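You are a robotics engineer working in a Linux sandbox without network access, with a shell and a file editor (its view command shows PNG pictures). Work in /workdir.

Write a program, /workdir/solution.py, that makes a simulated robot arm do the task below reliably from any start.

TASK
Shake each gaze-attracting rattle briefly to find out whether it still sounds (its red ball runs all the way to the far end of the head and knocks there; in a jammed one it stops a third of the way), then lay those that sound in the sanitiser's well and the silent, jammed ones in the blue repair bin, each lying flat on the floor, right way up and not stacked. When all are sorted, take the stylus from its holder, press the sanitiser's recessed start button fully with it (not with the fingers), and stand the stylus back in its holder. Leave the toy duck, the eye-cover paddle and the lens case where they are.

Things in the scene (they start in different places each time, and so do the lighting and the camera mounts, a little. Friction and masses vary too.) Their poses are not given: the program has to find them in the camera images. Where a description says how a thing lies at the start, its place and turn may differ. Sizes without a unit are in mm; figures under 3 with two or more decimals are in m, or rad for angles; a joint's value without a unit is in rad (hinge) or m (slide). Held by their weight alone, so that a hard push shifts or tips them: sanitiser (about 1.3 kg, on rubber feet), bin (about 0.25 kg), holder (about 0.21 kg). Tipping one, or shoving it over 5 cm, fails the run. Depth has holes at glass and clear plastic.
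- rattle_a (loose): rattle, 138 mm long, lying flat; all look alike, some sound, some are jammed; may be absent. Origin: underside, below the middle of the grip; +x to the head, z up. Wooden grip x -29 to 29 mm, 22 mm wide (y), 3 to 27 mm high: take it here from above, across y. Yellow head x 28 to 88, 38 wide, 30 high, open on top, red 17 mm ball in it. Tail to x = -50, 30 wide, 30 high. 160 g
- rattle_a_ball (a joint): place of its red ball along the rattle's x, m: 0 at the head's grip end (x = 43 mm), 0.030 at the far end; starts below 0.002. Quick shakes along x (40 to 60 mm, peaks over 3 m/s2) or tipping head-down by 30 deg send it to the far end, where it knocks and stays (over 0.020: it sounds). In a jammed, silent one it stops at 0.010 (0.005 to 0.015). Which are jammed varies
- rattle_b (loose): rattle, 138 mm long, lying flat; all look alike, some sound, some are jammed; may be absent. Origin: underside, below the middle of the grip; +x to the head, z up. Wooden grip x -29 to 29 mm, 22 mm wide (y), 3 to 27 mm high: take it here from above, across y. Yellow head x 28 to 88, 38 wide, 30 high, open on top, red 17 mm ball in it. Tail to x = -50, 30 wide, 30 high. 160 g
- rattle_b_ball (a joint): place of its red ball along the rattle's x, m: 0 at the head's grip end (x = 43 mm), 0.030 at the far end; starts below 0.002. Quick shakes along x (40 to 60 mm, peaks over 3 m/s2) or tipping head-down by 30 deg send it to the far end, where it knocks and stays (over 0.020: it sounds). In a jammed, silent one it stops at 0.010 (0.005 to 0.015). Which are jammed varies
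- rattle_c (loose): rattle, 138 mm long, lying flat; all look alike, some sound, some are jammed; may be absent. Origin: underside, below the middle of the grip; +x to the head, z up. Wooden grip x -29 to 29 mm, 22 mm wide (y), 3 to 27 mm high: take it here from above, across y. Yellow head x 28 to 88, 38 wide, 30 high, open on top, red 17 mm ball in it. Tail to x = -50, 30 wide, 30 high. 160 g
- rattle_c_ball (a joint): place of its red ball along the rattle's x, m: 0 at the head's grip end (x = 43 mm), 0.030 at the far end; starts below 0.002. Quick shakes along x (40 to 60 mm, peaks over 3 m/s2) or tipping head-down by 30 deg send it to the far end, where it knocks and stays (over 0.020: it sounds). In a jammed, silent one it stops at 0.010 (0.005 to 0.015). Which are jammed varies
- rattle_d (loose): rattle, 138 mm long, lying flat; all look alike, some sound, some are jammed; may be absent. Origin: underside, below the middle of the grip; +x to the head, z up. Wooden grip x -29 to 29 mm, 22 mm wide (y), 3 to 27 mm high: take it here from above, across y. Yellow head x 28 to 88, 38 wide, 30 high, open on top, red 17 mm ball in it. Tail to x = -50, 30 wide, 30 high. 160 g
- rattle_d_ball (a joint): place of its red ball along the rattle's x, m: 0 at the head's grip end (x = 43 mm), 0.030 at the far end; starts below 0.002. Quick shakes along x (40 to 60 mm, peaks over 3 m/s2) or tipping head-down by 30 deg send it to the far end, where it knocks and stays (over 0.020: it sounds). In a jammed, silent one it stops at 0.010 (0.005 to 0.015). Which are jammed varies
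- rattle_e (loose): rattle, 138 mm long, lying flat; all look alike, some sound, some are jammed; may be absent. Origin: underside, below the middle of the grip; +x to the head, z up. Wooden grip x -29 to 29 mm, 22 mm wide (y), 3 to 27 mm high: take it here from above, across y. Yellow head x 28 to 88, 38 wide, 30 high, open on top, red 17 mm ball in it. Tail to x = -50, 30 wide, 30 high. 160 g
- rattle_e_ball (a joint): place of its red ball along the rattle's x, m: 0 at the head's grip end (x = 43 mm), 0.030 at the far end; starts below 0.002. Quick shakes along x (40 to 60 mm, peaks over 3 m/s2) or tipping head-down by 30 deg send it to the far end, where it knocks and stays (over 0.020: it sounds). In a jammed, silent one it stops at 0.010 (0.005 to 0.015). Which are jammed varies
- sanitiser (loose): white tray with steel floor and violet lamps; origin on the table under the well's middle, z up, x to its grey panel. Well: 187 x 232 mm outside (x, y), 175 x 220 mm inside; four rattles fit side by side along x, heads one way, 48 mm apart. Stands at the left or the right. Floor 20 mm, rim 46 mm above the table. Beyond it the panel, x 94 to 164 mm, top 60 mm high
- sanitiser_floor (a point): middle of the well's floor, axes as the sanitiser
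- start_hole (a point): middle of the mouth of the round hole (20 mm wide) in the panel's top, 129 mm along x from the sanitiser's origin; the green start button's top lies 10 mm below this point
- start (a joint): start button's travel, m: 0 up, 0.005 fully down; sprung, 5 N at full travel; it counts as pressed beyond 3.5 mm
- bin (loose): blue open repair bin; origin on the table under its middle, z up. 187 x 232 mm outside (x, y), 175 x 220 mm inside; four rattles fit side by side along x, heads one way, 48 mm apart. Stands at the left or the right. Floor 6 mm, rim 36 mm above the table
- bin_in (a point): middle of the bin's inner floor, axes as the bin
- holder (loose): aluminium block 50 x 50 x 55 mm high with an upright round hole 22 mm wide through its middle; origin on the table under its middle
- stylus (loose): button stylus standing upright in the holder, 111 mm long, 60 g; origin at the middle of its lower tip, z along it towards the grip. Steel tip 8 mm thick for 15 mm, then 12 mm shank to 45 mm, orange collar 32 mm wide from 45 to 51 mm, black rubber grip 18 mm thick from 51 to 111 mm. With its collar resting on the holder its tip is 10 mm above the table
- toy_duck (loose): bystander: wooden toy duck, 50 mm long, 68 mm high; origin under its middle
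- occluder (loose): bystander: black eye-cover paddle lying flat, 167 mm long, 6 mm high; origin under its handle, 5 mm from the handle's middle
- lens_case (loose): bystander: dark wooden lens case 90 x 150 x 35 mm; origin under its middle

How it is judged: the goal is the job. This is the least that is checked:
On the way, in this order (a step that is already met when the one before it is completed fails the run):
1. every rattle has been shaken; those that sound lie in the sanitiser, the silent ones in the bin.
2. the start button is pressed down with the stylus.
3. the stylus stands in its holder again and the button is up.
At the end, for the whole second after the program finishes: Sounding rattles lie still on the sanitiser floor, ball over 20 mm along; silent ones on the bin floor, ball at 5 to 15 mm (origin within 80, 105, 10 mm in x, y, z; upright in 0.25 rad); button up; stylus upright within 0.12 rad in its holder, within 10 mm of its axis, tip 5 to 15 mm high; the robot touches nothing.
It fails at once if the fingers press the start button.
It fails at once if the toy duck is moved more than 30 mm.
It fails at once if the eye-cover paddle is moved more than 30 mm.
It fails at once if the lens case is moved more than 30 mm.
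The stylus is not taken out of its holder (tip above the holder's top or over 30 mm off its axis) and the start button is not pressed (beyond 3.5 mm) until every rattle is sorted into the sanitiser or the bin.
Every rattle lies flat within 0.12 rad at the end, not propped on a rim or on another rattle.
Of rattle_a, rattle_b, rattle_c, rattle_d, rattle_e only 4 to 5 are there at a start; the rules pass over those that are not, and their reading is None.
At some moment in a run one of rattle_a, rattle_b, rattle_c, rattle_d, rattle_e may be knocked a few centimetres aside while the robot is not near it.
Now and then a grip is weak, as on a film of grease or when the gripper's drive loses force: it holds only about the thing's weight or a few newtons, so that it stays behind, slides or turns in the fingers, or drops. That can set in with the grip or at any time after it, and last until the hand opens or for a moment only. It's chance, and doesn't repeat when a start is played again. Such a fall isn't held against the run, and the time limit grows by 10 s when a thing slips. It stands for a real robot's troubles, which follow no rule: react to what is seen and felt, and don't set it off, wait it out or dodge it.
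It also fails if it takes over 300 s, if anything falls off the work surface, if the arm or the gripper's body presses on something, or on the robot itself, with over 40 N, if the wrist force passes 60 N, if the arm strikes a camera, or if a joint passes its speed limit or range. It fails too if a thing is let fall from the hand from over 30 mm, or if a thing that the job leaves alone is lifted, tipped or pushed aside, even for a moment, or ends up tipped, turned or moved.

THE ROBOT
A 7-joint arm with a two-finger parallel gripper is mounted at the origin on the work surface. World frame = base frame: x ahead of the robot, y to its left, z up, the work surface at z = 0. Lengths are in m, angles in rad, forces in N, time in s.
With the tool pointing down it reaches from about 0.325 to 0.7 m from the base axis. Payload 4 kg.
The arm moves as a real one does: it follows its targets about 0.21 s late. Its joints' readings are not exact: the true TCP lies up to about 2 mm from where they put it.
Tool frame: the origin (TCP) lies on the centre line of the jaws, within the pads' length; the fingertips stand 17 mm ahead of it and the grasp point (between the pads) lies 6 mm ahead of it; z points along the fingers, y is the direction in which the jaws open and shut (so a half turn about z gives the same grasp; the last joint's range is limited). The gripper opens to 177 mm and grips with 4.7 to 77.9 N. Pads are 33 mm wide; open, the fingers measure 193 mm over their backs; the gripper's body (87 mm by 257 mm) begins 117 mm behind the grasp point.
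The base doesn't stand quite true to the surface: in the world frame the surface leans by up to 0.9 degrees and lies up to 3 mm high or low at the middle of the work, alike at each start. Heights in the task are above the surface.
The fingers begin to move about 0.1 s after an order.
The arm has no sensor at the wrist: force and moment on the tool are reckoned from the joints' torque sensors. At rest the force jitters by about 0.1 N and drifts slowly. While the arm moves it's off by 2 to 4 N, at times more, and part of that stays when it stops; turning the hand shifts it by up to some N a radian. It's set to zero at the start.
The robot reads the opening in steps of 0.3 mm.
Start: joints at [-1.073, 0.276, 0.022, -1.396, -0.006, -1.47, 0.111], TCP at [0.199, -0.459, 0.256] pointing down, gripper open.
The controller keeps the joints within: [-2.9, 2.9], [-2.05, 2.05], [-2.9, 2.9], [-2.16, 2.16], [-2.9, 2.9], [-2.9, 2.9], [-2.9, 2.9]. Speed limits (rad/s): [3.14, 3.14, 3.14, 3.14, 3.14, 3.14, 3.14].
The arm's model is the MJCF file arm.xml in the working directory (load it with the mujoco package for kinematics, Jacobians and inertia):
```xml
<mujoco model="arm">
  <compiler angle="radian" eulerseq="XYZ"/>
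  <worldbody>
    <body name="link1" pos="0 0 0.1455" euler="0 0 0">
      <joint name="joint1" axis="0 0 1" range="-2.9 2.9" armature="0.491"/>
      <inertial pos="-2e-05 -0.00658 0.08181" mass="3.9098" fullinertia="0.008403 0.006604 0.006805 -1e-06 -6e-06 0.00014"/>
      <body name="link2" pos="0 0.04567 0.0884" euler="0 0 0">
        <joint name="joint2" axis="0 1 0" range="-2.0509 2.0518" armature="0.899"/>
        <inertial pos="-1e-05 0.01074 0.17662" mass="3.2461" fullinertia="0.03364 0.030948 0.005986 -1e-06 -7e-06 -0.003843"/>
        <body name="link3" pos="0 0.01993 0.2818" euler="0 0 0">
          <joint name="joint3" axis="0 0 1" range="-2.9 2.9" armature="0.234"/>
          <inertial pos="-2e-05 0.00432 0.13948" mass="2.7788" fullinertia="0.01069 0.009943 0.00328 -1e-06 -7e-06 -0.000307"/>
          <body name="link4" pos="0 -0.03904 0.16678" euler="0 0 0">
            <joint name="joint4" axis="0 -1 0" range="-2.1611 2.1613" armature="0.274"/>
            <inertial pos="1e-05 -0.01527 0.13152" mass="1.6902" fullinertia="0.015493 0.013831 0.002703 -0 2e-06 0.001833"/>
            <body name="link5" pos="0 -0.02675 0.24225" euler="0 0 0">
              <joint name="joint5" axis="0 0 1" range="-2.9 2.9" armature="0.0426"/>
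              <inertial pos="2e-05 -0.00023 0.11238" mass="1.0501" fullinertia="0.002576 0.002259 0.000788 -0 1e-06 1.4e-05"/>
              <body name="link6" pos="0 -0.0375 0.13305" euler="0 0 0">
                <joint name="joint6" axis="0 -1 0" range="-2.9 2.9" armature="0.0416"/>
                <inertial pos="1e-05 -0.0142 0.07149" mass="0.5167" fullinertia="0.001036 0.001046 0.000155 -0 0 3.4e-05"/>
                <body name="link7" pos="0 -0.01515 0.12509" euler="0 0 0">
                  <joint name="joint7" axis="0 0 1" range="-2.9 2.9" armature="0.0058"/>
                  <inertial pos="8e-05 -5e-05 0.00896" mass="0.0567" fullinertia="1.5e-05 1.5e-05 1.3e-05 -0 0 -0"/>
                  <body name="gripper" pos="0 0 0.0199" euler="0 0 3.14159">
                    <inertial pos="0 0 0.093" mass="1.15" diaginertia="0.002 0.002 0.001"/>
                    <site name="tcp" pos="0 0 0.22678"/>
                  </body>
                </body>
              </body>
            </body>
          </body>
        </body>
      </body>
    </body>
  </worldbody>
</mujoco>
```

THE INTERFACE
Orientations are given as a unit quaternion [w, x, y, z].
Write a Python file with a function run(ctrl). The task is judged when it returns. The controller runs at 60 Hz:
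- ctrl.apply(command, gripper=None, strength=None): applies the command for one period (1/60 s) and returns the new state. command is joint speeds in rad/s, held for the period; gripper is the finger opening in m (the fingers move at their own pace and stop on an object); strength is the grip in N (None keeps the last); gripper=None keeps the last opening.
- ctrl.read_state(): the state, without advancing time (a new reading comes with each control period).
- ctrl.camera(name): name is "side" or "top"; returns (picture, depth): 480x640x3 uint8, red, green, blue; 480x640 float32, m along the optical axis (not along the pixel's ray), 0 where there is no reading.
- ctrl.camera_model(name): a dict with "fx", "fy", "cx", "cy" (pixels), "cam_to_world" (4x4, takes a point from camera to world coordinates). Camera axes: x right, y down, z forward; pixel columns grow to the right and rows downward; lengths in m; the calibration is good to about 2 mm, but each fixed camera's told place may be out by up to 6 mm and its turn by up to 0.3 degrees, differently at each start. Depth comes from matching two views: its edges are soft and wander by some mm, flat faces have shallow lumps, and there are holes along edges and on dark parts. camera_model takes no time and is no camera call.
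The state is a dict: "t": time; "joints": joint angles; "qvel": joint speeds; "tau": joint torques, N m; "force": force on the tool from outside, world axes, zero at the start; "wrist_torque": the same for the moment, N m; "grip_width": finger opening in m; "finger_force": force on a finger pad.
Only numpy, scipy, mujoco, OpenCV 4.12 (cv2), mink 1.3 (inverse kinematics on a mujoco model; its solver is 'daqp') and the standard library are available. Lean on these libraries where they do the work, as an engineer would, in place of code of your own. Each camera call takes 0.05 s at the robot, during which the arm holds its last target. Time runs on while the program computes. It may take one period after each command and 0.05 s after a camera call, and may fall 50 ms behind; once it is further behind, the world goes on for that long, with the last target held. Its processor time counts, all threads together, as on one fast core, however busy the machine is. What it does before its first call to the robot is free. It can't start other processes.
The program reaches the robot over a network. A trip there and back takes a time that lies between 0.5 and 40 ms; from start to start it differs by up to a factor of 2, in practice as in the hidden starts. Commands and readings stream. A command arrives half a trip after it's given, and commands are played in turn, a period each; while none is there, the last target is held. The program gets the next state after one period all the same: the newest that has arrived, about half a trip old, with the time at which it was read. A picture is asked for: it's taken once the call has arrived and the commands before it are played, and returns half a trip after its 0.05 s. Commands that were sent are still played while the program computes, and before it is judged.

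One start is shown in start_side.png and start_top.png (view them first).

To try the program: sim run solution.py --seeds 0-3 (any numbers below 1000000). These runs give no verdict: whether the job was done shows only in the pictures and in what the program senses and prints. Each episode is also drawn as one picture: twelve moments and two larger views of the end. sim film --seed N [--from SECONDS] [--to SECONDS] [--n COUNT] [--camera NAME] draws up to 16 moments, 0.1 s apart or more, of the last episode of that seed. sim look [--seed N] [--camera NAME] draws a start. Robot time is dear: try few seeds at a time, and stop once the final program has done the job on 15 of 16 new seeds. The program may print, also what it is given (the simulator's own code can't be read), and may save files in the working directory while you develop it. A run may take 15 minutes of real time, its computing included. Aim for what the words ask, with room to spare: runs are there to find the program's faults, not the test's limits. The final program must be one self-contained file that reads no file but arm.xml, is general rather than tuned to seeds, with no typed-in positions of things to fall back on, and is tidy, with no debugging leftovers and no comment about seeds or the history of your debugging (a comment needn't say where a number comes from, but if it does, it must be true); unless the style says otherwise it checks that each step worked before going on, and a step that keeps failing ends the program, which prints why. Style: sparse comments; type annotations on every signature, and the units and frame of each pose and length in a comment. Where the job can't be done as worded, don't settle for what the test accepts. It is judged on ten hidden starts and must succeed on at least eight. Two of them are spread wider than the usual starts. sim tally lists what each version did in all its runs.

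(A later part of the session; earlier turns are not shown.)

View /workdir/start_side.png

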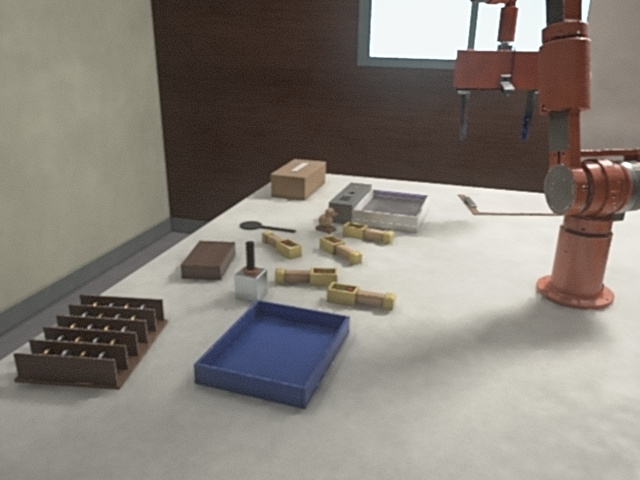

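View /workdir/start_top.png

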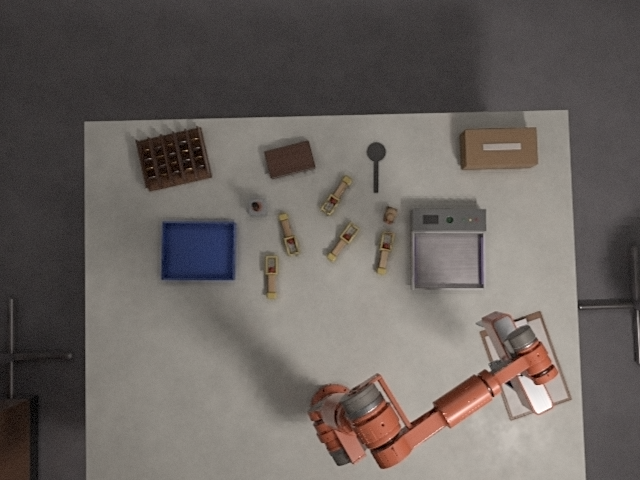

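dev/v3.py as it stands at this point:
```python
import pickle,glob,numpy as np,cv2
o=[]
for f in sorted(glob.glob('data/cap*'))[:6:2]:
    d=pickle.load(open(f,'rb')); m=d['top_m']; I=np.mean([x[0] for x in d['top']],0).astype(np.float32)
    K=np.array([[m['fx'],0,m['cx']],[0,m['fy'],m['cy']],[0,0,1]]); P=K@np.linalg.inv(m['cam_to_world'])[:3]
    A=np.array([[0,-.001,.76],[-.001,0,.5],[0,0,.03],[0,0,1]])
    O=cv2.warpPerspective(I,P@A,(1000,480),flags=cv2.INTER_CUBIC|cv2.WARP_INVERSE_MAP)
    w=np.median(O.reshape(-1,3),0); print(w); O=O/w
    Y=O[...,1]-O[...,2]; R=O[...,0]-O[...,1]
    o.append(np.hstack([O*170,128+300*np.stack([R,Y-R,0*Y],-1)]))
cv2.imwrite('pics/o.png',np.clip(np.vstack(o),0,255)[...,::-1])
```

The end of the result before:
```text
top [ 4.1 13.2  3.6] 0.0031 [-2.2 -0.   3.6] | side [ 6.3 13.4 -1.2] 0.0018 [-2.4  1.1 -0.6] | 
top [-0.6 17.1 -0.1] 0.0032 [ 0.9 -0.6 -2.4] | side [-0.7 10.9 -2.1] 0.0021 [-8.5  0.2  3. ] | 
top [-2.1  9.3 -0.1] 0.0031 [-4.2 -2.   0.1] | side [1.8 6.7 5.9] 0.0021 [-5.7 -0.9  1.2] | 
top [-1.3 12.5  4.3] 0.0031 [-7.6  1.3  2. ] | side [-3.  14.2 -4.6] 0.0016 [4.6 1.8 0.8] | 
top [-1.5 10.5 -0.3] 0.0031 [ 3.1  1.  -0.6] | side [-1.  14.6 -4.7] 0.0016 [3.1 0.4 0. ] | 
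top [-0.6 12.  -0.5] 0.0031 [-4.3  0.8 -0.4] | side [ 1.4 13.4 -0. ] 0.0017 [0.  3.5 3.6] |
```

```bash
cd /workdir; cat > solution.py <<'E'
"""Shake and sort the rattles, then start the sanitiser with the stylus.

Lengths are in m, angles in rad, forces in N and times in s. Places and poses are in the table
frame unless a comment says otherwise: the base frame, leant and lifted so that the surface is z = 0.
A hand pose is [x, y, z, yaw, pitch]: the point between the fingertips, the heading of the tool's x
and the turn about the jaws' axis (0: fingers straight down; positive: the tool's x dips).
A flat pose is [x, y, yaw] of a thing's own frame.
"""
from __future__ import annotations

from dataclasses import dataclass
from typing import Any

import cv2
import mink
import mujoco
import numpy as np
from scipy.interpolate import CubicSpline
from scipy.optimize import least_squares
from scipy.spatial.transform import Rotation
from scipy.special import ndtr

Array = np.ndarray
Box = tuple[float, float, float]  # x from, x to, half width in y; m, in the thing's own frame

DT = 1 / 60  # s
LEAD = 0.12  # s, offsets the smoothing part of the arm's lag
JOINT_SPEED = 1.7  # rad/s, peak in ordinary moves
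FINGERTIP = 0.017  # m, along the tool's z from the TCP
PAD_HALF = 0.0165  # m, along the tool's x
FINGER_THICK = 0.008  # m, along the tool's y
SAFE_Z = 0.15  # m, fingertip height that clears everything on the table
REACH = (0.38, 0.72)  # m from the base axis, comfortable with the fingers down

HEAD: Box = (0.028, 0.088, 0.019)
CAVITY: Box = (0.032, 0.084, 0.015)
GRIP: Box = (-0.029, 0.028, 0.011)
TAIL: Box = (-0.050, -0.029, 0.015)
RATTLE: Box = (-0.050, 0.088, 0.019)
BALL_HOME = 0.043  # m along the rattle's x
GRASP_Z = 0.007  # m, fingertips above the rattle's underside
WELL: Box = (-0.0875, 0.0875, 0.110)
SLOTS = (0.024, -0.024, 0.072, -0.072)  # m along a tray's y
PANEL_Z = 0.060  # m
HOLE_X = 0.129  # m along the sanitiser's x
BUTTON_DOWN_Z = 0.045  # m, top of the fully pressed button
HOLDER_Z = 0.055  # m
STYLUS_GRASP_Z = 0.064  # m, fingertips just above the collar, which then backs up a press
STYLUS_DROP = STYLUS_GRASP_Z - 0.010  # m, from the fingertips down to the stylus's tip

CELL = 0.002  # m, cell of the maps; rows run along x, columns along y
MAP_ORIGIN = np.array([0.05, -0.75])  # m
MAP_SHAPE = (400, 750)
MAP_XY = MAP_ORIGIN + CELL * np.moveaxis(np.indices(MAP_SHAPE), 0, -1)  # m


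class Setback(Exception):
    """A step went wrong in a way that another try may mend."""


class Failure(Exception):
    """The job cannot go on."""


# ---------------------------------------------------------------- geometry

def wrap(angle: Any) -> Any:
    return (angle + np.pi) % (2 * np.pi) - np.pi


def to_table(flat: Array, points: Any) -> Array:
    """Points (..., 2) in m, from the frame of a flat pose to the table frame."""
    c, s = np.cos(flat[2]), np.sin(flat[2])
    return np.asarray(points) @ np.array([[c, s], [-s, c]]) + flat[:2]


def to_local(flat: Array, points: Any) -> Array:
    """Points (..., 2) in m, from the table frame to the frame of a flat pose."""
    c, s = np.cos(flat[2]), np.sin(flat[2])
    return (np.asarray(points) - flat[:2]) @ np.array([[c, -s], [s, c]])


def inside(points: Array, box: Box, margin: float = 0.0) -> Array:
    """Which points (m, the box's frame) lie in the box grown by margin (m)."""
    x, y = points[..., 0], points[..., 1]
    return (x >= box[0] - margin) & (x <= box[1] + margin) & (np.abs(y) <= box[2] + margin)


def box_points(box: Box, margin: float = 0.0, step: float = 0.005) -> Array:
    """A grid of points (m, the box's frame) that fills the box grown by margin (m)."""
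    spans = ((box[0] - margin, box[1] + margin), (-box[2] - margin, box[2] + margin))
    axes = [np.linspace(a, b, int(np.ceil((b - a) / step)) + 1) for a, b in spans]
    return np.stack(np.meshgrid(*axes), -1).reshape(-1, 2)


def lookup(grid: Array, points: Array) -> Array:
    """Values of a map at points (..., 2) in m."""
    cell = np.clip(np.rint((points - MAP_ORIGIN) / CELL).astype(int), 0, np.array(MAP_SHAPE) - 1)
    return grid[cell[..., 0], cell[..., 1]]


def transform(matrix: Array, points: Array) -> Array:
    return points @ matrix[:3, :3].T + matrix[:3, 3]


def hand_pose(flat: Array, z: float, pitch: float = 0.0) -> Array:
    return np.array([flat[0], flat[1], z, flat[2], pitch])


def hand_rotation(pose: Array) -> Array:
    return Rotation.from_euler("ZYX", [pose[3], pose[4], np.pi]).as_matrix()


def at_height(pose: Array, z: float) -> Array:
    return np.r_[pose[:2], z, pose[3:]]


def sweep(start: Array, goal: Array, bulge: float = 0.0) -> Array:
    """Hand poses along an arc round the base, pushed outwards by bulge (m) in its middle."""
    ends = []
    for pose in (start, goal):
        azimuth = np.arctan2(pose[1], pose[0])
        ends.append([np.hypot(*pose[:2]), azimuth, pose[2], wrap(pose[3] - azimuth), pose[4]])
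    radius, azimuth, z, turn, pitch = np.linspace(*ends, 25).T
    limits = min(REACH[0], radius.min()), max(REACH[1], radius.max())
    radius = np.clip(radius + bulge * np.sin(np.linspace(0, np.pi, 25)), *limits)
    return np.c_[radius * np.cos(azimuth), radius * np.sin(azimuth), z, azimuth + turn, pitch]


def plane_frame(plane: Array) -> Array:
    """4x4 from a frame lying on the plane z = a x + b y + c (m, base frame) to the base frame."""
    frame = np.eye(4)
    frame[:3, :3] = Rotation.from_rotvec([plane[1], -plane[0], 0.0]).as_matrix()
    frame[2, 3] = plane[2]
    return frame


# ---------------------------------------------------------------- arm

class Arm:
    """Moves the hand through poses in the table frame and watches force and grip on the way."""

    def __init__(self, ctrl: Any, model: mujoco.MjModel) -> None:
        self.ctrl = ctrl
        self.config = mink.Configuration(model)
        self.hand_task = mink.FrameTask("tcp", "site", position_cost=1.0, orientation_cost=0.3)
        self.elbow_task = mink.PostureTask(model, cost=[0, 0, 0.004, 0, 0, 0, 0])
        self.elbow_task.set_target(np.zeros(7))
        self.limits = [mink.ConfigurationLimit(model, min_distance_from_limits=0.03)]
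        self.table_to_base = np.eye(4)
        self.state = ctrl.read_state()
        self.q = np.array(self.state["joints"])  # where the arm is meant to be
        self.sent = self.q.copy()  # the controller's target, which leads self.q
        self.opening: float | None = None  # m
        self.strength: float | None = None  # N
        self.held_width: float | None = None  # m, opening when the held thing was gripped

    def pose(self, q: Array | None = None) -> Array:
        """Hand pose at the joint angles q, by default the intended ones."""
        self.config.update(self.q if q is None else q)
        tcp = self.config.get_transform_frame_to_world("tcp", "site").as_matrix()
        tcp = np.linalg.solve(self.table_to_base, tcp)
        yaw = np.arctan2(tcp[0, 1], -tcp[1, 1])
        pitch = np.arctan2(-tcp[2, 0], -tcp[2, 2])
        return np.r_[tcp[:3, 3] + FINGERTIP * tcp[:3, 2], yaw, pitch]

    def measured_pose(self) -> Array:
        return self.pose(self.state["joints"])

    def solve(self, pose: Array, seed: Array) -> Array:
        """Joint angles for a hand pose; the elbow swings out only when the last joint runs out."""
        tcp = np.eye(4)
        tcp[:3, :3] = hand_rotation(pose)
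        tcp[:3, 3] = pose[:3] - FINGERTIP * tcp[:3, 2]
        self.hand_task.set_target(mink.SE3.from_matrix(self.table_to_base @ tcp))
        self.config.update(seed)
        for _ in range(40):
            step = mink.solve_ik(self.config, [self.hand_task, self.elbow_task], 1.0, "daqp",
                                 damping=1e-6, limits=self.limits)
            size = np.abs(step).max()
            self.config.integrate_inplace(step, min(1.0, 0.2 / max(size, 1e-9)))
            if size < 1e-3:
                break
        error = self.hand_task.compute_error(self.config)
        if np.linalg.norm(error[:3]) > 0.002 or np.linalg.norm(error[3:]) > 0.03:
            raise Setback(f"the hand cannot reach {pose.round(3)}")
        return self.config.q.copy()

    def plan(self, poses: Array) -> Array:
        """Joint path from the present angles along hand poses that begin at the present one."""
        path = [self.q]
        for pose in poses[1:]:
            path.append(self.solve(pose, path[-1]))
        return np.array(path)

    def step(self, q: Array) -> None:
        target = q + LEAD * (q - self.q) / DT
        speed = np.clip((target - self.sent) / DT, -2.8, 2.8)
        self.state = self.ctrl.apply(speed, gripper=self.opening, strength=self.strength)
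        self.sent = self.sent + speed * DT
        self.q = q

    def wait(self, seconds: float) -> None:
        for _ in range(round(seconds / DT)):
            self.step(self.q)

    def settle(self) -> None:
        for _ in range(45):
            self.step(self.q)
            if np.abs(self.state["joints"] - self.q).max() < 0.0015:
                break

    def resync(self) -> None:
        """Takes the readings of the freely resting arm as the controller's target."""
        self.wait(0.6)
        self.q = np.array(self.state["joints"])
        self.sent = self.q.copy()

    def check_grip(self) -> None:
        if self.held_width is not None and self.state["grip_width"] < self.held_width - 0.008:
            raise Setback("the thing slipped out of the fingers")

    def play(self, targets: Array) -> None:
        """Sends one joint target a period; brakes if the held thing is lost."""
        for q in targets:
            before = self.q
            self.step(q)
            try:
                self.check_grip()
            except Setback:
                for share in np.linspace(1, 0, 12):
                    self.step(self.q + share * (q - before))
                raise

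    def follow(self, poses: Array, speed: float = 0.6, accel: float = 1.5) -> None:
        """Moves from rest to rest along hand poses, within speed (m/s) and accel (m/s2)."""
        path = self.plan(poses)
        lengths = np.linalg.norm(np.diff(poses[:, :3], axis=0), axis=1)
        turns = np.abs(np.diff(path, axis=0)).max(axis=1)
        knots = np.r_[0, np.cumsum(np.maximum(lengths / speed, turns / JOINT_SPEED) + 1e-6)]
        duration = max(np.pi / 2 * knots[-1], np.sqrt(2 * np.pi * lengths.sum() / accel),
                       np.sqrt(turns.sum()), 0.2)
        u = np.linspace(0, 1, int(duration / DT) + 2)[1:]
        progress = 0.5 * (u - np.sin(2 * np.pi * u) / (2 * np.pi)) + 0.25 * (1 - np.cos(np.pi * u))
        self.play(CubicSpline(knots / knots[-1], path)(progress))

    def line(self, goal: Array, speed: float = 0.3, accel: float = 1.2) -> None:
        start = self.pose()
        goal = np.r_[goal[:3], start[3] + wrap(goal[3] - start[3]), goal[4]]
        self.follow(np.linspace(start, goal, 7), speed, accel)

    def rise(self, z: float) -> None:
        """Lifts the fingertips straight up to at least z (m)."""
        if self.pose()[2] < z - 0.001:
            self.line(at_height(self.pose(), z))

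    def travel(self, goal: Array) -> None:
        """Takes the empty hand over everything to a pose at the safe height or above."""
        self.rise(SAFE_Z)
        self.follow(sweep(self.pose(), goal), speed=0.9, accel=2.5)

    def feel_down(self, z: float, speed: float, force: float) -> float | None:
        """Lowers the fingertips to z (m) at speed (m/s). Stops on meeting force (N) and then
        returns their height (m)."""
        self.settle()
        start = self.pose()
        path = CubicSpline(np.linspace(0, 1, 5), self.plan(np.linspace(start, at_height(start, z), 5)))
        count = max(int((start[2] - z) / speed / DT), 1)
        pace = np.convolve(np.ones(count), np.ones(8))
        progress = np.r_[np.cumsum(pace) / pace.sum(), np.ones(12)]
        rest = self.state["force"][2]
        pushes = [0.0, 0.0]
        for q in path(progress):
            self.play(q[None])
            pushes.append(self.state["force"][2] - rest)
            if min(pushes[-2:]) > force:
                self.q = np.array(self.state["joints"])
                height = self.pose()[2]
                self.wait(0.2)
                return height
        return None

    def shake(self, stroke: float = 0.05, rate: float = 2.2, cycles: int = 3) -> None:
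        """Shakes along the tool's x by stroke (m, end to end) at rate (Hz)."""
        middle = self.pose()
        offset = stroke / 2 * np.r_[hand_rotation(middle)[:, 0], 0, 0]
        path = CubicSpline([-1, 0, 1], [self.solve(middle - offset, self.q), self.q,
                                        self.solve(middle + offset, self.q)])
        phase = np.linspace(0, cycles + 1.5, round((cycles + 1.5) / rate / DT))
        ramp = np.clip(np.minimum(phase, phase[-1] - phase) / 0.75, 0, 1)
        self.play(path(np.sin(np.pi / 2 * ramp) ** 2 * np.sin(2 * np.pi * phase)))
        self.settle()

    def set_opening(self, opening: float) -> None:
        """Lets go of anything held and waits for the fingers to reach the opening (m)."""
        self.held_width, self.opening = None, opening
        for _ in range(90):
            self.step(self.q)
            if abs(self.state["grip_width"] - opening) < 0.002:
                break

    def grip(self, widths: tuple[float, float], strength: float) -> None:
        """Closes with strength (N) on something whose width (m) must lie within widths."""
        self.opening, self.strength = 0.0, strength
        self.wait(0.25)
        for _ in range(20):
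            before = self.state["grip_width"]
            self.wait(0.1)
            if abs(self.state["grip_width"] - before) < 0.0004:
                break
        width = self.state["grip_width"]
        if not widths[0] <= width <= widths[1]:
            raise Setback(f"the fingers closed to {width * 1000:.0f} mm")
        self.held_width = width


# ---------------------------------------------------------------- cameras

class Camera:
    """A fixed camera; to_table starts as the told pose and is corrected on the spot."""

    def __init__(self, ctrl: Any, name: str) -> None:
        self.ctrl, self.name = ctrl, name
        model = ctrl.camera_model(name)
        self.matrix = np.array([[model["fx"], 0, model["cx"]], [0, model["fy"], model["cy"]], [0, 0, 1]])
        self.to_table = np.array(model["cam_to_world"], float)
        rows, columns = np.indices((480, 640))
        self.rays = np.stack([columns, rows, np.ones_like(rows)], -1) @ np.linalg.inv(self.matrix).T
        self.white = np.ones(3, np.float32)

    def shoot(self, count: int) -> tuple[Array, Array]:
        """Mean colour (the table is about 1, 1, 1) and depth (m, 0 in holes) of several pictures."""
        pictures, depths = zip(*(self.ctrl.camera(self.name) for _ in range(count)))
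        depths = np.array(depths)
        depth = depths.sum(0) / np.maximum((depths > 0).sum(0), 1)
        return np.mean(pictures, 0, dtype=np.float32) / self.white, depth.astype(np.float32)

    def cloud(self, depth: Array) -> Array:
        return transform(self.to_table, self.rays * depth[..., None])

    def project(self, points: Array) -> Array:
        """Pixels (column, row) of points (..., 3) in m."""
        image = transform(np.linalg.inv(self.to_table), points) @ self.matrix.T
        return image[..., :2] / image[..., 2:]

    def sample(self, image: Array, points: Array, z: Any) -> Array:
        """The image's values at a grid of points (rows, columns, 2) at height z (m)."""
        pixels = self.project(np.dstack([points, np.broadcast_to(z, points.shape[:2])]))
        return cv2.remap(image, pixels.astype(np.float32), None, cv2.INTER_LINEAR)

    def slide(self, points: Array, z: float) -> Array:
        """Where points (..., 3) in m seem to lie on the level plane at z (m)."""
        eye = self.to_table[:3, 3]
        return eye[:2] + (points[..., :2] - eye[:2]) * (eye[2] - z) / (eye[2] - points[..., 2:])

    def level(self, colour: Array, depth: Array) -> Array:
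        """Puts the table at z = 0 and makes it white. Returns its plane in the told base frame."""
        points = self.cloud(depth)
        near = (np.abs(points - [0.45, 0, 0]) < [0.35, 0.6, 0.04]).all(-1)
        points, colour = points[near], colour[near]
        design = np.c_[points[:, :2], np.ones(len(points))]
        flat = np.ones(len(points), bool)
        for band in (0.015, 0.010, 0.007, 0.007, 0.007):
            plane = np.linalg.lstsq(design[flat], points[flat, 2], rcond=None)[0]
            flat = np.abs(points[:, 2] - design @ plane) < band
        self.to_table = np.linalg.solve(plane_frame(plane), self.to_table)
        self.white = np.median(colour[flat], axis=0)
        return plane


def chroma(colour: Array) -> Array:
    """Yellowness and redness; both are 0 on anything grey, lit or shaded."""
    red, green, blue = np.moveaxis(colour, -1, 0)
    return np.stack([2 * green - red - blue, red - green], -1)


def finger_offset(camera: Camera, change: Array, pose: Array, opening: float) -> tuple[Array, float]:
    """How far (m) from their hand pose the tilted fingers show in a picture of what has changed,
    and how well they match."""
    step, search = 0.0005, 50  # m, cells
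    flat = pose[[0, 1, 3]]
    local = np.stack(np.meshgrid(np.arange(-0.025, 0.035, step), np.arange(-0.055, 0.055, step),
                                 indexing="ij"), -1)
    template = np.zeros(local.shape[:2], np.float32)
    for side in (-1, 1):
        corners = np.array([[x, side * (opening / 2 + y), z] for x in (-PAD_HALF, PAD_HALF)
                            for y in (0, FINGER_THICK) for z in (-0.1, 0)])
        outline = to_local(flat, camera.slide(corners @ hand_rotation(pose).T + pose[:3], pose[2]))
        cells = np.rint((outline - local[0, 0]) / step).astype(np.int32)
        cv2.fillConvexPoly(template, cv2.convexHull(cells[:, ::-1].copy()), 1.0)
    wide = local[0, 0] + step * (np.moveaxis(np.indices(np.array(template.shape) + 2 * search), 0, -1) - search)
    scores = cv2.matchTemplate(camera.sample(change, to_table(flat, wide), pose[2]),
                               cv2.GaussianBlur(template, (0, 0), 4), cv2.TM_CCOEFF_NORMED)
    best = np.array(np.unravel_index(scores.argmax(), scores.shape))
    return to_table(flat, (best - search) * step) - flat[:2], float(scores.max())


# ---------------------------------------------------------------- scene

@dataclass
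class Tray:
    name: str
    flat: Array  # flat pose of the well's middle
    floor: float  # m


@dataclass
class Rattle:
    flat: Array
    ball: float | None  # m along its run; None if no ball shows
    z: float = 0.0  # m, its underside below the grip
    pitch: float = 0.0  # rad, positive head down
    tray: Tray | None = None


def soft_box(points: Array, box: Box, blur: float = 0.0035) -> Array:
    x, y = points[..., 0], points[..., 1]
    return ((ndtr((x - box[0]) / blur) - ndtr((x - box[1]) / blur))
            * (ndtr((y + box[2]) / blur) - ndtr((y - box[2]) / blur)))


def rattle_parts(points: Array) -> tuple[Array, Array, Array]:
    """Blurred cover by yellow, by wood and by the head's cavity at points (m, rattle frame)."""
    cavity = soft_box(points, CAVITY)
    return soft_box(points, HEAD) - cavity + 0.7 * soft_box(points, TAIL), soft_box(points, GRIP), cavity


def fit_rattle(camera: Camera, tint: Array, guess: Array, z: float,
               seen_from: float | None = None) -> tuple[Rattle, float]:
    """Fits a rattle whose underside is at z (m) to a chroma picture; also returns the share of the
    picture it explains. Of a held one only the head beyond x = seen_from (m) is used."""
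    local = np.stack(np.meshgrid(np.arange(seen_from or -0.058, 0.098, CELL),
                                 np.arange(-0.024, 0.025, CELL), indexing="ij"), -1)
    points = to_table(guess, local)
    seen = camera.sample(tint, points, z + 0.024).reshape(-1, 2).astype(float)
    points = points.reshape(-1, 2)

    def explain(values: Array) -> tuple[Array, Array]:
        local = to_local(np.r_[values[:2], guess[2] if seen_from else values[2]], points)
        ball = np.exp(-((local - [BALL_HOME + values[3], 0]) ** 2).sum(-1) / (2 * 0.006 ** 2))
        basis = np.stack([ball, *rattle_parts(local), np.ones(len(local))], -1)
        tints = np.linalg.solve(basis.T @ basis + 0.05 * np.eye(5), basis.T @ seen)
        return (basis @ tints - seen).ravel(), tints

    starts = [np.r_[guess, ball] for ball in np.arange(0, 0.031, 0.005)]
    start = max(starts, key=lambda values: explain(values)[1][0, 1])
    fit = least_squares(lambda values: explain(values)[0], start, x_scale=[1, 1, 15, 1], max_nfev=15, xtol=1e-4)
    error, tints = explain(fit.x)
    ball = fit.x[3] if tints[0, 1] > 0.12 and -0.006 < fit.x[3] < 0.037 else None
    return Rattle(fit.x[:3], ball, z), 1 - (error ** 2).sum() / ((seen - seen.mean(0)) ** 2).sum()


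def blobs(mask: Array) -> list[Array]:
    """Connected parts of a map mask, largest first."""
    count, labels, stats, _ = cv2.connectedComponentsWithStats(mask.astype(np.uint8))
    order = 1 + np.argsort(-stats[1:count, cv2.CC_STAT_AREA])
    return [labels == label for label in order[:40]]


def outline_rectangle(mask: Array) -> tuple[Array, Array]:
    """Flat pose, with x along the side nearest to straight ahead, and size (m) of a map region."""
    centre, size, degrees = cv2.minAreaRect(MAP_XY[mask].astype(np.float32))
    quarters = round(degrees / 90)
    return np.r_[centre, np.radians(degrees - 90 * quarters)], np.roll(size, quarters)


class Scene:
    """One look from above: maps of height and of obstacles, and the things found in them."""

    def __init__(self, camera: Camera, colour: Array, depth: Array) -> None:
        self.camera, self.colour, self.tint = camera, colour, chroma(colour)
        cloud = camera.cloud(cv2.medianBlur(depth, 3))
        points = cloud[(depth > 0) & (cloud[..., 2] < 0.14)]
        cells = np.rint((points[:, :2] - MAP_ORIGIN) / CELL).astype(int)
        on_map = ((cells >= 0) & (cells < MAP_SHAPE)).all(1)
        height = np.full(MAP_SHAPE, -1, np.float32)
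        np.maximum.at(height, tuple(cells[on_map].T), points[on_map, 2])
        height = np.where(height > -1, height, cv2.dilate(height, np.ones((3, 3))))
        self.height = np.maximum(height, 0)
        dark = self.map(colour, 0.005).max(-1) < 0.36
        self.obstacles = np.maximum(np.where(self.height > 0.012, self.height + 0.004, 0), 0.013 * dark)

    def map(self, image: Array, z: float) -> Array:
        return self.camera.sample(image, MAP_XY, z)

    def spot(self, weight: Array, guess: Array, z: float, radius: float) -> Array:
        """Middle (m) of a patch of weight in the picture, at height z (m) and near guess (m)."""
        offsets = np.stack(np.meshgrid(*[np.arange(-radius, radius + 1e-6, 0.001)] * 2), -1)
        for _ in range(4):
            patch = self.camera.sample(weight, guess + offsets, z) * (np.linalg.norm(offsets, axis=-1) < radius)
            patch = np.maximum(patch - 0.4 * patch.max(), 0)
            guess = guess + (offsets * patch[..., None]).sum((0, 1)) / max(patch.sum(), 1e-9)
        return guess

    def find_bin(self) -> Tray:
        red, _, blue = np.moveaxis(self.map(self.colour, 0.018), -1, 0)
        for mask in blobs((blue > 1.45 * red) & (blue - red > 0.08))[:3]:
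            flat, size = outline_rectangle(mask)
            if np.abs(size - [0.187, 0.232]).max() < 0.025:
                return Tray("bin", flat, 0.006)
        raise Setback("the bin is not to be seen")

    def find_sanitiser(self) -> tuple[Tray, Array]:
        """The sanitiser's well and the middle (m) of its button hole."""
        green = np.maximum(self.colour[..., 1] - self.colour[..., [0, 2]].max(-1), 0)
        panels = cv2.morphologyEx((self.height > 0.048).astype(np.uint8), cv2.MORPH_OPEN, np.ones((9, 9)))
        for mask in blobs(panels):
            flat, size = outline_rectangle(mask)
            if not (0.05 < size[0] < 0.095 and 0.2 < size[1] < 0.26):
                continue
            button = self.spot(green, flat[:2], PANEL_Z - 0.007, 0.018)
            if self.camera.sample(green, button[None, None], PANEL_Z - 0.007)[0, 0] < 0.03:
                continue
            hole = self.spot(np.maximum(self.panel_shade(flat) - self.colour[..., 0], 0), button, PANEL_Z, 0.016)
            local = to_local(np.r_[hole, flat[2]], MAP_XY)
            body = inside(local, (-0.223, 0.035, 0.116), 0.015) & (self.height > 0.012)
            body = cv2.morphologyEx(body.astype(np.uint8), cv2.MORPH_OPEN, np.ones((25, 25))) > 0
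            yaw = outline_rectangle(body)[0][2]
            return Tray("sanitiser", np.r_[to_table(np.r_[hole, yaw], [-HOLE_X, 0]), yaw], 0.020), hole
        raise Setback("the sanitiser is not to be seen")

    def panel_shade(self, flat: Array) -> float:
        points = to_table(flat, box_points((-0.025, 0.025, 0.025)))
        return float(np.median(self.camera.sample(self.colour, points[None], PANEL_Z)[..., 0]))

    def find_stylus(self) -> Array:
        """Axis (m) of the stylus that stands in the holder."""
        black = np.maximum(0.45 - self.colour.max(-1), 0)
        candidates = (self.map(black, 0.11) > 0.15) & (self.height > 0.085)
        for mask in blobs(candidates):
            axis = self.spot(black, MAP_XY[mask].mean(0), 0.091, 0.022)
            distance = np.linalg.norm(MAP_XY - axis, axis=-1)
            block = np.median(self.height[(distance > 0.016) & (distance < 0.022)])
            around = np.median(self.height[(distance > 0.040) & (distance < 0.050)])
            if abs(block - HOLDER_Z) < 0.018 and around < 0.03:
                return axis
        raise Setback("no stylus stands in the holder")

    def find_rattles(self, trays: list[Tray]) -> list[Rattle]:
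        tint = self.map(self.tint, 0.03)[::2, ::2].copy()
        offsets = 2 * CELL * (np.moveaxis(np.indices((41, 41)), 0, -1) - 20)
        middle = (RATTLE[0] + RATTLE[1]) / 2
        yaws = np.linspace(-np.pi, np.pi, 36, endpoint=False)
        scores = []
        for yaw in yaws:
            local = to_local(np.array([0, 0, yaw]), offsets) + [middle, 0]
            yellow, wood, _ = rattle_parts(local)
            template = np.dstack([yellow, 0.6 * wood])
            window = inside(local, RATTLE, 0.006)
            template = (template - template[window].mean(0)) * window[..., None]
            template = (template / (template ** 2).sum()).astype(np.float32)
            scores.append(cv2.filter2D(tint[..., 0], -1, template[..., 0])
                          + cv2.filter2D(tint[..., 1], -1, template[..., 1]))
        best, which = np.max(scores, 0), np.argmax(scores, 0)
        best[cv2.dilate(self.map(self.tint, 0.03)[::2, ::2, 0].copy(), np.ones((21, 21))) < 0.08] = 0
        peaks = np.argwhere((best == cv2.dilate(best, np.ones((7, 7)))) & (best > 0.1))
        fits = []
        for cell in sorted(map(tuple, peaks), key=lambda cell: -best[cell])[:12]:
            guess = np.r_[MAP_XY[::2, ::2][cell], yaws[which[cell]]]
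            guess[:2] = to_table(guess, [-middle, 0])
            tray = next((tray for tray in trays if inside(to_local(tray.flat, guess[:2]), WELL, 0.006)), None)
            rattle, quality = fit_rattle(self.camera, self.tint, guess, tray.floor if tray else 0.0)
            rattle.tray = tray
            fits.append((quality, rattle))
        rattles: list[Rattle] = []
        for quality, rattle in sorted(fits, key=lambda fit: -fit[0]):
            body = to_table(rattle.flat, box_points(RATTLE))
            if quality > 0.55 and all(inside(to_local(other.flat, body), RATTLE).mean() < 0.35 for other in rattles):
                self.measure_lie(rattle)
                rattles.append(rattle)
        return rattles

    def measure_lie(self, rattle: Rattle) -> None:
        """Corrects the height and pitch of a rattle that is propped on something."""
        spine = box_points((-0.042, 0.045, 0.004), step=CELL)
        slope, top = np.polyfit(spine[:, 0], lookup(self.height, to_table(rattle.flat, spine)), 1)
        if top - 0.026 > rattle.z + 0.010 or abs(slope) > 0.17:
            rattle.z, rattle.pitch = max(top - 0.026, rattle.z), -np.arctan(slope)

    def without(self, rattle: Rattle) -> Array:
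        """The map of obstacle heights (m) once the rattle has been taken away."""
        local = to_local(rattle.flat, MAP_XY)
        own = inside(local, HEAD, 0.007) | inside(local, GRIP, 0.008) | inside(local, TAIL, 0.007)
        return np.where(own & (self.obstacles < rattle.z + 0.045), rattle.z, self.obstacles)


def clearance(obstacles: Array, z: float) -> Array:
    """Map of the distance (m) to the nearest obstacle higher than z (m)."""
    return CELL * cv2.distanceTransform((obstacles <= z).astype(np.uint8), cv2.DIST_L2, 5)


def verdict(ball: float | None) -> str | None:
    """The tray for a shaken rattle with its ball (m along the run) there; None if unclear."""
    if ball is not None and ball > 0.021:
        return "sanitiser"
    if ball is not None and 0.005 < ball < 0.016:
        return "bin"
    return None


def is_sorted(rattle: Rattle) -> bool:
    tray = rattle.tray
    if tray is None or verdict(rattle.ball) != tray.name or rattle.z != tray.floor or rattle.pitch:
        return False
    body = to_local(tray.flat, to_table(rattle.flat, box_points(RATTLE)))
    return bool(inside(body, WELL, 0.003).all() and abs(np.sin(rattle.flat[2] - tray.flat[2])) < 0.25)


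# ---------------------------------------------------------------- job

class Job:
    def __init__(self, ctrl: Any, model: mujoco.MjModel) -> None:
        self.arm = Arm(ctrl, model)
        self.top, self.side = Camera(ctrl, "top"), Camera(ctrl, "side")
        self.trays: dict[str, Tray] = {}
        self.hole = np.zeros(2)  # m

    def say(self, text: str) -> None:
        print(f"{self.arm.state['t']:6.1f} s  {text}")

    def calibrate(self) -> None:
        """Finds the table by sight and touch, then lines the top camera up with the hand."""
        colour, depth = self.top.shoot(5)
        plane = (self.top.level(colour, depth) + self.side.level(*self.side.shoot(2))) / 2
        self.arm.table_to_base = plane_frame(plane)
        scene = Scene(self.top, colour / self.top.white, depth)
        self.arm.opening = 0.0
        self.touch_table(scene)
        self.align_top_camera(scene)

    def touch_table(self, scene: Scene) -> None:
        radius = np.linalg.norm(MAP_XY, axis=-1)
        room = np.minimum(clearance(scene.obstacles, 0.0), 0.06)
        merit = (room - 0.03 * np.linalg.norm(MAP_XY - [0.5, 0], axis=-1)) * (radius > 0.39) * (radius < 0.62)
        spot = MAP_XY[np.unravel_index(merit.argmax(), MAP_SHAPE)]
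        self.arm.travel(np.r_[spot, SAFE_Z, 0, 0])
        self.arm.resync()
        self.arm.line(np.r_[spot, 0.016, 0, 0])
        height = self.arm.feel_down(-0.016, 0.012, 6.0)
        if height is None:
            raise Failure("the fingers did not find the table")
        self.arm.table_to_base[2, 3] += height
        self.say(f"table felt {height * 1000:+.1f} mm from where it was seen")

    def align_top_camera(self, scene: Scene) -> None:
        opening, z, pitch = 0.06, 0.16, -0.8  # m, m, rad
        self.arm.opening = opening
        grey = scene.map(scene.colour, z).mean(-1)
        clutter = cv2.blur(np.abs(1 - grey) + 8 * np.abs(cv2.Laplacian(grey, -1, ksize=3)), (45, 45))
        radius, azimuth = np.linalg.norm(MAP_XY, axis=-1), np.arctan2(MAP_XY[..., 1], MAP_XY[..., 0])
        places, offsets = [], []
        for sector in (-0.7, 0.0, 0.7, 0.35, -0.35):
            allowed = (np.abs(azimuth - sector) < 0.25) & (radius > 0.36) & (radius < 0.60)
            cell = np.unravel_index(np.where(allowed, clutter, np.inf).argmin(), MAP_SHAPE)
            self.arm.travel(np.r_[MAP_XY[cell], z, azimuth[cell] + 1.2, pitch])
            self.arm.settle()
            change = np.abs(self.top.shoot(2)[0] - scene.colour).mean(-1) / (scene.colour.mean(-1) + 0.1)
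            offset, match = finger_offset(self.top, change, self.arm.measured_pose(), opening)
            self.say(f"fingers seen {(offset * 1000).round(1)} mm off, match {match:.2f}")
            if match > 0.6:
                places.append(MAP_XY[cell])
                offsets.append(offset)
            if len(places) >= 3:
                break
        else:
            raise Failure("the top camera does not show the fingers")
        places, eye = np.array(places), self.top.to_table[:2, 3].copy()

        def misfit(values: Array) -> Array:
            moved = to_table(np.r_[eye + values[:2], values[2]], places + offsets - eye)
            return np.r_[(moved - places).ravel(), 0.3 * values[2]]

        shift = least_squares(misfit, np.zeros(3), loss="soft_l1", f_scale=0.002).x
        self.top.to_table[:3, :3] = Rotation.from_rotvec([0, 0, shift[2]]).as_matrix() @ self.top.to_table[:3, :3]
        self.top.to_table[:2, 3] += shift[:2]

    def look(self) -> Scene:
        """Swings the empty hand out of the top camera's way and takes a look."""
        azimuth = np.copysign(1.35, self.arm.pose()[1])
        self.arm.travel(np.array([0.43 * np.cos(azimuth), 0.43 * np.sin(azimuth), SAFE_Z, 0.6 * azimuth, 0]))
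        self.arm.wait(0.1)
        return Scene(self.top, *self.top.shoot(4))

    def find_trays(self, scene: Scene) -> None:
        """Finds the trays; one that has been found before and is hidden now stays where it was."""
        try:
            self.trays["sanitiser"], self.hole = scene.find_sanitiser()
            self.trays["bin"] = scene.find_bin()
        except Setback:
            if len(self.trays) < 2:
                raise

    def sort_rattles(self) -> None:
        setbacks, count = 0, 4
        while True:
            try:
                scene = self.look()
                self.find_trays(scene)
                rattles = scene.find_rattles(list(self.trays.values()))
                count = max(count, len(rattles))
                waiting = [rattle for rattle in rattles if not is_sorted(rattle)]
                self.say(f"{len(rattles)} rattles seen, {len(waiting)} to sort")
                if not waiting and len(rattles) < count:
                    raise Setback("a rattle is not to be seen")
                if not waiting:
                    return
                rattle = min(waiting, key=lambda one: np.hypot(*one.flat[:2]) - 10 * one.z)
                self.sort_one(scene, rattle, [other for other in rattles if other is not rattle])
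            except Setback as setback:
                setbacks += 1
                self.say(f"setback: {setback}")
                self.free_hand()
                if setbacks > 7:
                    raise Failure(f"sorting keeps failing: {setback}") from setback

    def free_hand(self) -> None:
        """Sets down whatever is still held and eases the fingers open."""
        arm = self.arm
        width, arm.held_width = arm.held_width, None
        if width is not None and arm.state["grip_width"] > width - 0.008:
            arm.feel_down(0.003, 0.03, 7.0)
        arm.set_opening(min(arm.state["grip_width"] + 0.014, 0.177))

    def sort_one(self, scene: Scene, rattle: Rattle, others: list[Rattle]) -> None:
        obstacles = scene.without(rattle)
        spot = self.choose_test_spot(obstacles, rattle)
        self.pick(rattle, obstacles)
        self.carry(spot, obstacles)
        held = self.test()
        tray = self.trays[verdict(held.ball)]
        self.say(f"ball at {held.ball * 1000:.0f} mm: to the {tray.name}")
        self.lay(held, tray, others, obstacles)

    def pick(self, rattle: Rattle, obstacles: Array) -> None:
        arm = self.arm
        room = clearance(obstacles, rattle.z + 0.012)
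        finger = box_points((-PAD_HALF, PAD_HALF, FINGER_THICK / 2), step=0.004)

        def margin(choice: tuple[float, float]) -> float:
            opening, along = choice  # m, m along the rattle's x
            pads = [finger + [along, side * (opening + FINGER_THICK) / 2] for side in (-1, 1)]
            outer = lookup(room, to_table(rattle.flat, pads)).min()
            return min(outer, opening / 2 - GRIP[2]) - 0.4 * abs(along)

        opening, along = max(((opening, along) for opening in np.arange(0.030, 0.051, 0.002)
                              for along in (0.0, -0.005, 0.005)), key=margin)
        grasp = hand_pose(np.r_[to_table(rattle.flat, [along, 0]), rattle.flat[2]], rattle.z + GRASP_Z, rattle.pitch)
        before = chroma(self.side.shoot(1)[0])
        arm.opening = opening
        arm.travel(at_height(grasp, SAFE_Z))
        self.check_unmoved(rattle, before)
        arm.line(at_height(grasp, rattle.z + 0.040))
        if arm.feel_down(grasp[2], 0.035, 8.0) is not None:
            arm.rise(SAFE_Z)
            raise Setback("the fingers met something on the way to the grip")
        arm.grip((0.018, 0.027), 45.0)

    def check_unmoved(self, rattle: Rattle, before: Array) -> None:
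        """Compares the side camera's view of the rattle with an earlier chroma picture."""
        points = to_table(rattle.flat, box_points(RATTLE, 0.01))[None]
        old, new = (np.maximum(self.side.sample(tint, points, rattle.z + 0.02), 0)
                    for tint in (before, chroma(self.side.shoot(1)[0])))
        if (old * new).sum() < 0.8 * np.linalg.norm(old) * np.linalg.norm(new):
            raise Setback("the rattle has moved")

    def choose_test_spot(self, obstacles: Array, rattle: Rattle) -> Array:
        """Hand pose for shaking: low over a clear patch, the head showing past the gripper's body."""
        padded = cv2.dilate(obstacles, np.ones((9, 9)))
        swept = box_points((RATTLE[0] - 0.03, RATTLE[1] + 0.03, RATTLE[2]), 0.008, 0.015)
        around = box_points((RATTLE[0] - 0.03, RATTLE[1] + 0.03, RATTLE[2]), 0.045, 0.015)
        best, least = None, np.inf
        for place in MAP_XY[::10, ::10].reshape(-1, 2):
            radius, azimuth = np.hypot(*place), np.arctan2(place[1], place[0])
            if not (REACH[0] < radius < 0.62 and abs(azimuth) < 1.0):
                continue
            for turn in np.linspace(-1.9, 1.9, 13):
                flat = np.r_[place, azimuth + turn]
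                if to_local(flat, self.top.to_table[:2, 3])[0] < 0.08 or radius - 0.06 * abs(np.cos(turn)) < REACH[0]:
                    continue
                below = lookup(padded, to_table(flat, swept)).max()
                cost = (below + 0.5 * lookup(padded, to_table(flat, around)).mean()
                        + 0.02 * np.linalg.norm(place - rattle.flat[:2]) + 0.01 * abs(place[1]))
                if cost < least:
                    best, least = hand_pose(flat, below + GRASP_Z + 0.016), cost
        return best

    def carry(self, goal: Array, obstacles: Array) -> None:
        """Takes the held rattle to a hand pose by the lowest way round."""
        arm = self.arm
        padded = cv2.dilate(obstacles, np.ones((9, 9)))
        body = box_points(RATTLE, 0.008, 0.012)
        routes = []
        for bulge in (0.0, -0.05, 0.05, -0.1, 0.1, -0.2):
            poses = sweep(arm.pose(), goal, bulge)
            below = np.array([lookup(padded, to_table(pose[[0, 1, 3]], body)).max() for pose in poses])
            routes.append((below.max() + below.mean() + 0.05 * abs(bulge), below.max(), bulge))
        _, below, bulge = min(routes)
        z = max(below + GRASP_Z + 0.022, goal[2], arm.pose()[2])
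        arm.rise(z)
        arm.follow(sweep(arm.pose(), at_height(goal, z), bulge))
        if z > goal[2] + 0.001:
            arm.line(goal, speed=0.2)

    def test(self) -> Rattle:
        """Shakes the held rattle and returns it as seen afterwards, in the hand's flat frame."""
        arm = self.arm
        for _ in range(3):
            arm.shake()
            pose = arm.measured_pose()
            hand = pose[[0, 1, 3]]
            held, quality = fit_rattle(self.top, chroma(self.top.shoot(3)[0]), hand, pose[2] - GRASP_Z, 0.046)
            held.flat = np.r_[to_local(hand, held.flat[:2]), 0.0]
            self.say(f"in hand {(held.flat * 1000).round(1)} ball {held.ball} q {quality:.2f}")
            if quality > 0.55 and verdict(held.ball):
                return held
        raise Setback("the ball's place stays unclear")

    def lay(self, held: Rattle, tray: Tray, others: list[Rattle], obstacles: Array) -> None:
        arm = self.arm
        taken = [to_local(tray.flat, to_table(other.flat, box_points(RATTLE))) for other in others]
        x = -(RATTLE[0] + RATTLE[1]) / 2
        nudges = (0.0, 0.004, -0.004, 0.008, -0.008, 0.016, -0.016, 0.024, -0.024)  # m
        slots = [y + nudge for nudge in nudges for y in SLOTS if abs(y + nudge) < 0.078]
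        y = next((y for y in slots if not any(inside(body - [x, y], RATTLE, 0.005).any() for body in taken)), None)
        if y is None:
            raise Setback(f"no room is left in the {tray.name}")
        flat = np.r_[to_table(tray.flat, [x - held.flat[0], y]), tray.flat[2]]
        rest = tray.floor + GRASP_Z
        self.carry(hand_pose(flat, rest + 0.040), obstacles)
        height = arm.feel_down(rest - 0.003, 0.025, 5.0)
        self.say(f"laid {height and round((height - rest) * 1000, 1)}")
        arm.set_opening(0.036)

    def start_sanitiser(self) -> None:
        arm = self.arm
        for attempt in range(4):
            scene = self.look()
            self.find_trays(scene)
            home = np.r_[scene.find_stylus(), STYLUS_GRASP_Z, 0, 0]
            self.take_stylus(home)
            pressed = self.press_button()
            self.return_stylus(home)
            if pressed:
                self.look().find_stylus()
                return
        raise Failure("the button could not be pressed")

    def take_stylus(self, home: Array) -> None:
        arm = self.arm
        arm.opening = 0.045
        arm.travel(at_height(home, SAFE_Z))
        arm.line(at_height(home, 0.128))
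        if arm.feel_down(home[2], 0.05, 8.0) is not None:
            raise Setback("the fingers met something on the way to the stylus")
        arm.grip((0.014, 0.022), 45.0)
        arm.line(at_height(home, SAFE_Z), speed=0.15, accel=0.6)

    def press_button(self) -> bool:
        arm = self.arm
        arm.follow(sweep(arm.pose(), np.r_[self.hole, SAFE_Z, 0, 0]))
        arm.line(np.r_[self.hole, PANEL_Z + 0.008 + STYLUS_DROP, 0, 0], speed=0.1)
        height = arm.feel_down(BUTTON_DOWN_Z + STYLUS_DROP - 0.008, 0.01, 11.0)
        arm.wait(0.3)
        self.say(f"press {height and round((height - STYLUS_DROP) * 1000, 1)}")
        arm.line(at_height(arm.pose(), SAFE_Z), speed=0.15, accel=0.6)
        return height is not None and height - STYLUS_DROP < BUTTON_DOWN_Z + 0.004

    def return_stylus(self, home: Array) -> None:
        arm = self.arm
        arm.follow(sweep(arm.pose(), at_height(home, SAFE_Z)))
        arm.line(at_height(home, HOLDER_Z + 0.008 + STYLUS_DROP), speed=0.1)
        height = arm.feel_down(home[2] - 0.005, 0.02, 6.0)
        self.say(f"return {height}")
        arm.set_opening(0.045)


def run(ctrl: Any) -> None:
    job = Job(ctrl, mujoco.MjModel.from_xml_path("arm.xml"))
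    try:
        job.calibrate()
        job.sort_rattles()
        job.start_sanitiser()
        job.say("done")
    except (Setback, Failure) as failure:
        job.say(f"stopped: {failure}")
E
cat > dev/off.py <<'E'
import pickle,glob,numpy as np,cv2,sys,time
sys.path.insert(0,'.'); import solution as S, mujoco
np.set_printoptions(precision=4,suppress=True,linewidth=200)
class Fake:
    def __init__(s,d): s.d=d; s.i=0
    def camera_model(s,n): return s.d[n+'_m']
    def camera(s,n): s.i+=1; return s.d[n][s.i%len(s.d[n])]
    def read_state(s): return s.d['state']
def draw(sc,rs,trays,pts):
    I=np.clip(sc.map(sc.colour,.03)*170,0,255).astype(np.uint8)[...,::-1]; I=cv2.resize(I,None,fx=2,fy=2)
    px=lambda p:((((np.asarray(p)-S.MAP_ORIGIN)/S.CELL+.5)*2-.5)[...,::-1]*16).astype(np.int32)
    def box(f,b,c): cv2.polylines(I,[px(S.to_table(f,[[b[0],b[2]],[b[1],b[2]],[b[1],-b[2]],[b[0],-b[2]]]))],True,c,1,cv2.LINE_AA,4)
    for r in rs:
        for b in(S.HEAD,S.TAIL): box(r.flat,b,(0,0,255) if not S.is_sorted(r) else (0,200,0))
    for t in trays: box(t.flat,S.WELL,(0,255,255))
    for p in pts: cv2.circle(I,tuple(px(p).tolist()),32,(0,255,0),-1,cv2.LINE_AA,4)
    return I[200:760,200:1300][::-1,::-1]
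if __name__=='__main__':
  o=[]
  for f in sorted(glob.glob('data/cap*')):
    d=pickle.load(open(f,'rb')); j=S.Job(Fake(d),mujoco.MjModel.from_xml_path('arm.xml'))
    c,D=j.top.shoot(4); j.top.level(c,D); t0=time.process_time()
    sc=S.Scene(j.top,c/j.top.white,D); t1=time.process_time(); j.find_trays(sc); t2=time.process_time(); rs=sc.find_rattles(list(j.trays.values())); t3=time.process_time(); st=sc.find_stylus()
    t4=time.process_time(); sp=j.choose_test_spot(sc.without(rs[0]),rs[0]); t5=time.process_time()
    print(f,np.diff([t0,t1,t2,t3,t4,t5]),[t.flat for t in j.trays.values()],j.hole,st,sp)
    for r in rs: print('  ',r.flat,np.hypot(*r.flat[:2]).round(3),r.ball,r.z,r.pitch,S.fit_rattle(j.top,sc.tint,r.flat,0)[1])
    o.append(draw(sc,rs+[S.Rattle(sp[[0,1,3]],None)],j.trays.values(),[j.hole,st]))
  cv2.imwrite('pics/o.png',np.vstack([np.hstack(o[i:i+2]) for i in(0,2,4)]))
  a=j.arm; q0=a.q
  for r in(.37,.4,.5,.6,.68,.72,.75):
    for rho in(0,3.14):
        try:
            a.q=q0; t=time.process_time(); a.q=a.plan(S.sweep(a.pose(),np.array([r,0,.15,rho,0])))[-1]; t=time.process_time()-t
            q=a.plan(np.linspace(a.pose(),np.array([r,0,.007,rho,0]),7))[-1]; print(r,rho,a.q.round(2),q.round(2),a.pose(q),round(t,3))
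        except S.Setback as e: print(r,rho,e)
E
OMP_NUM_THREADS=1 python dev/off.py
```

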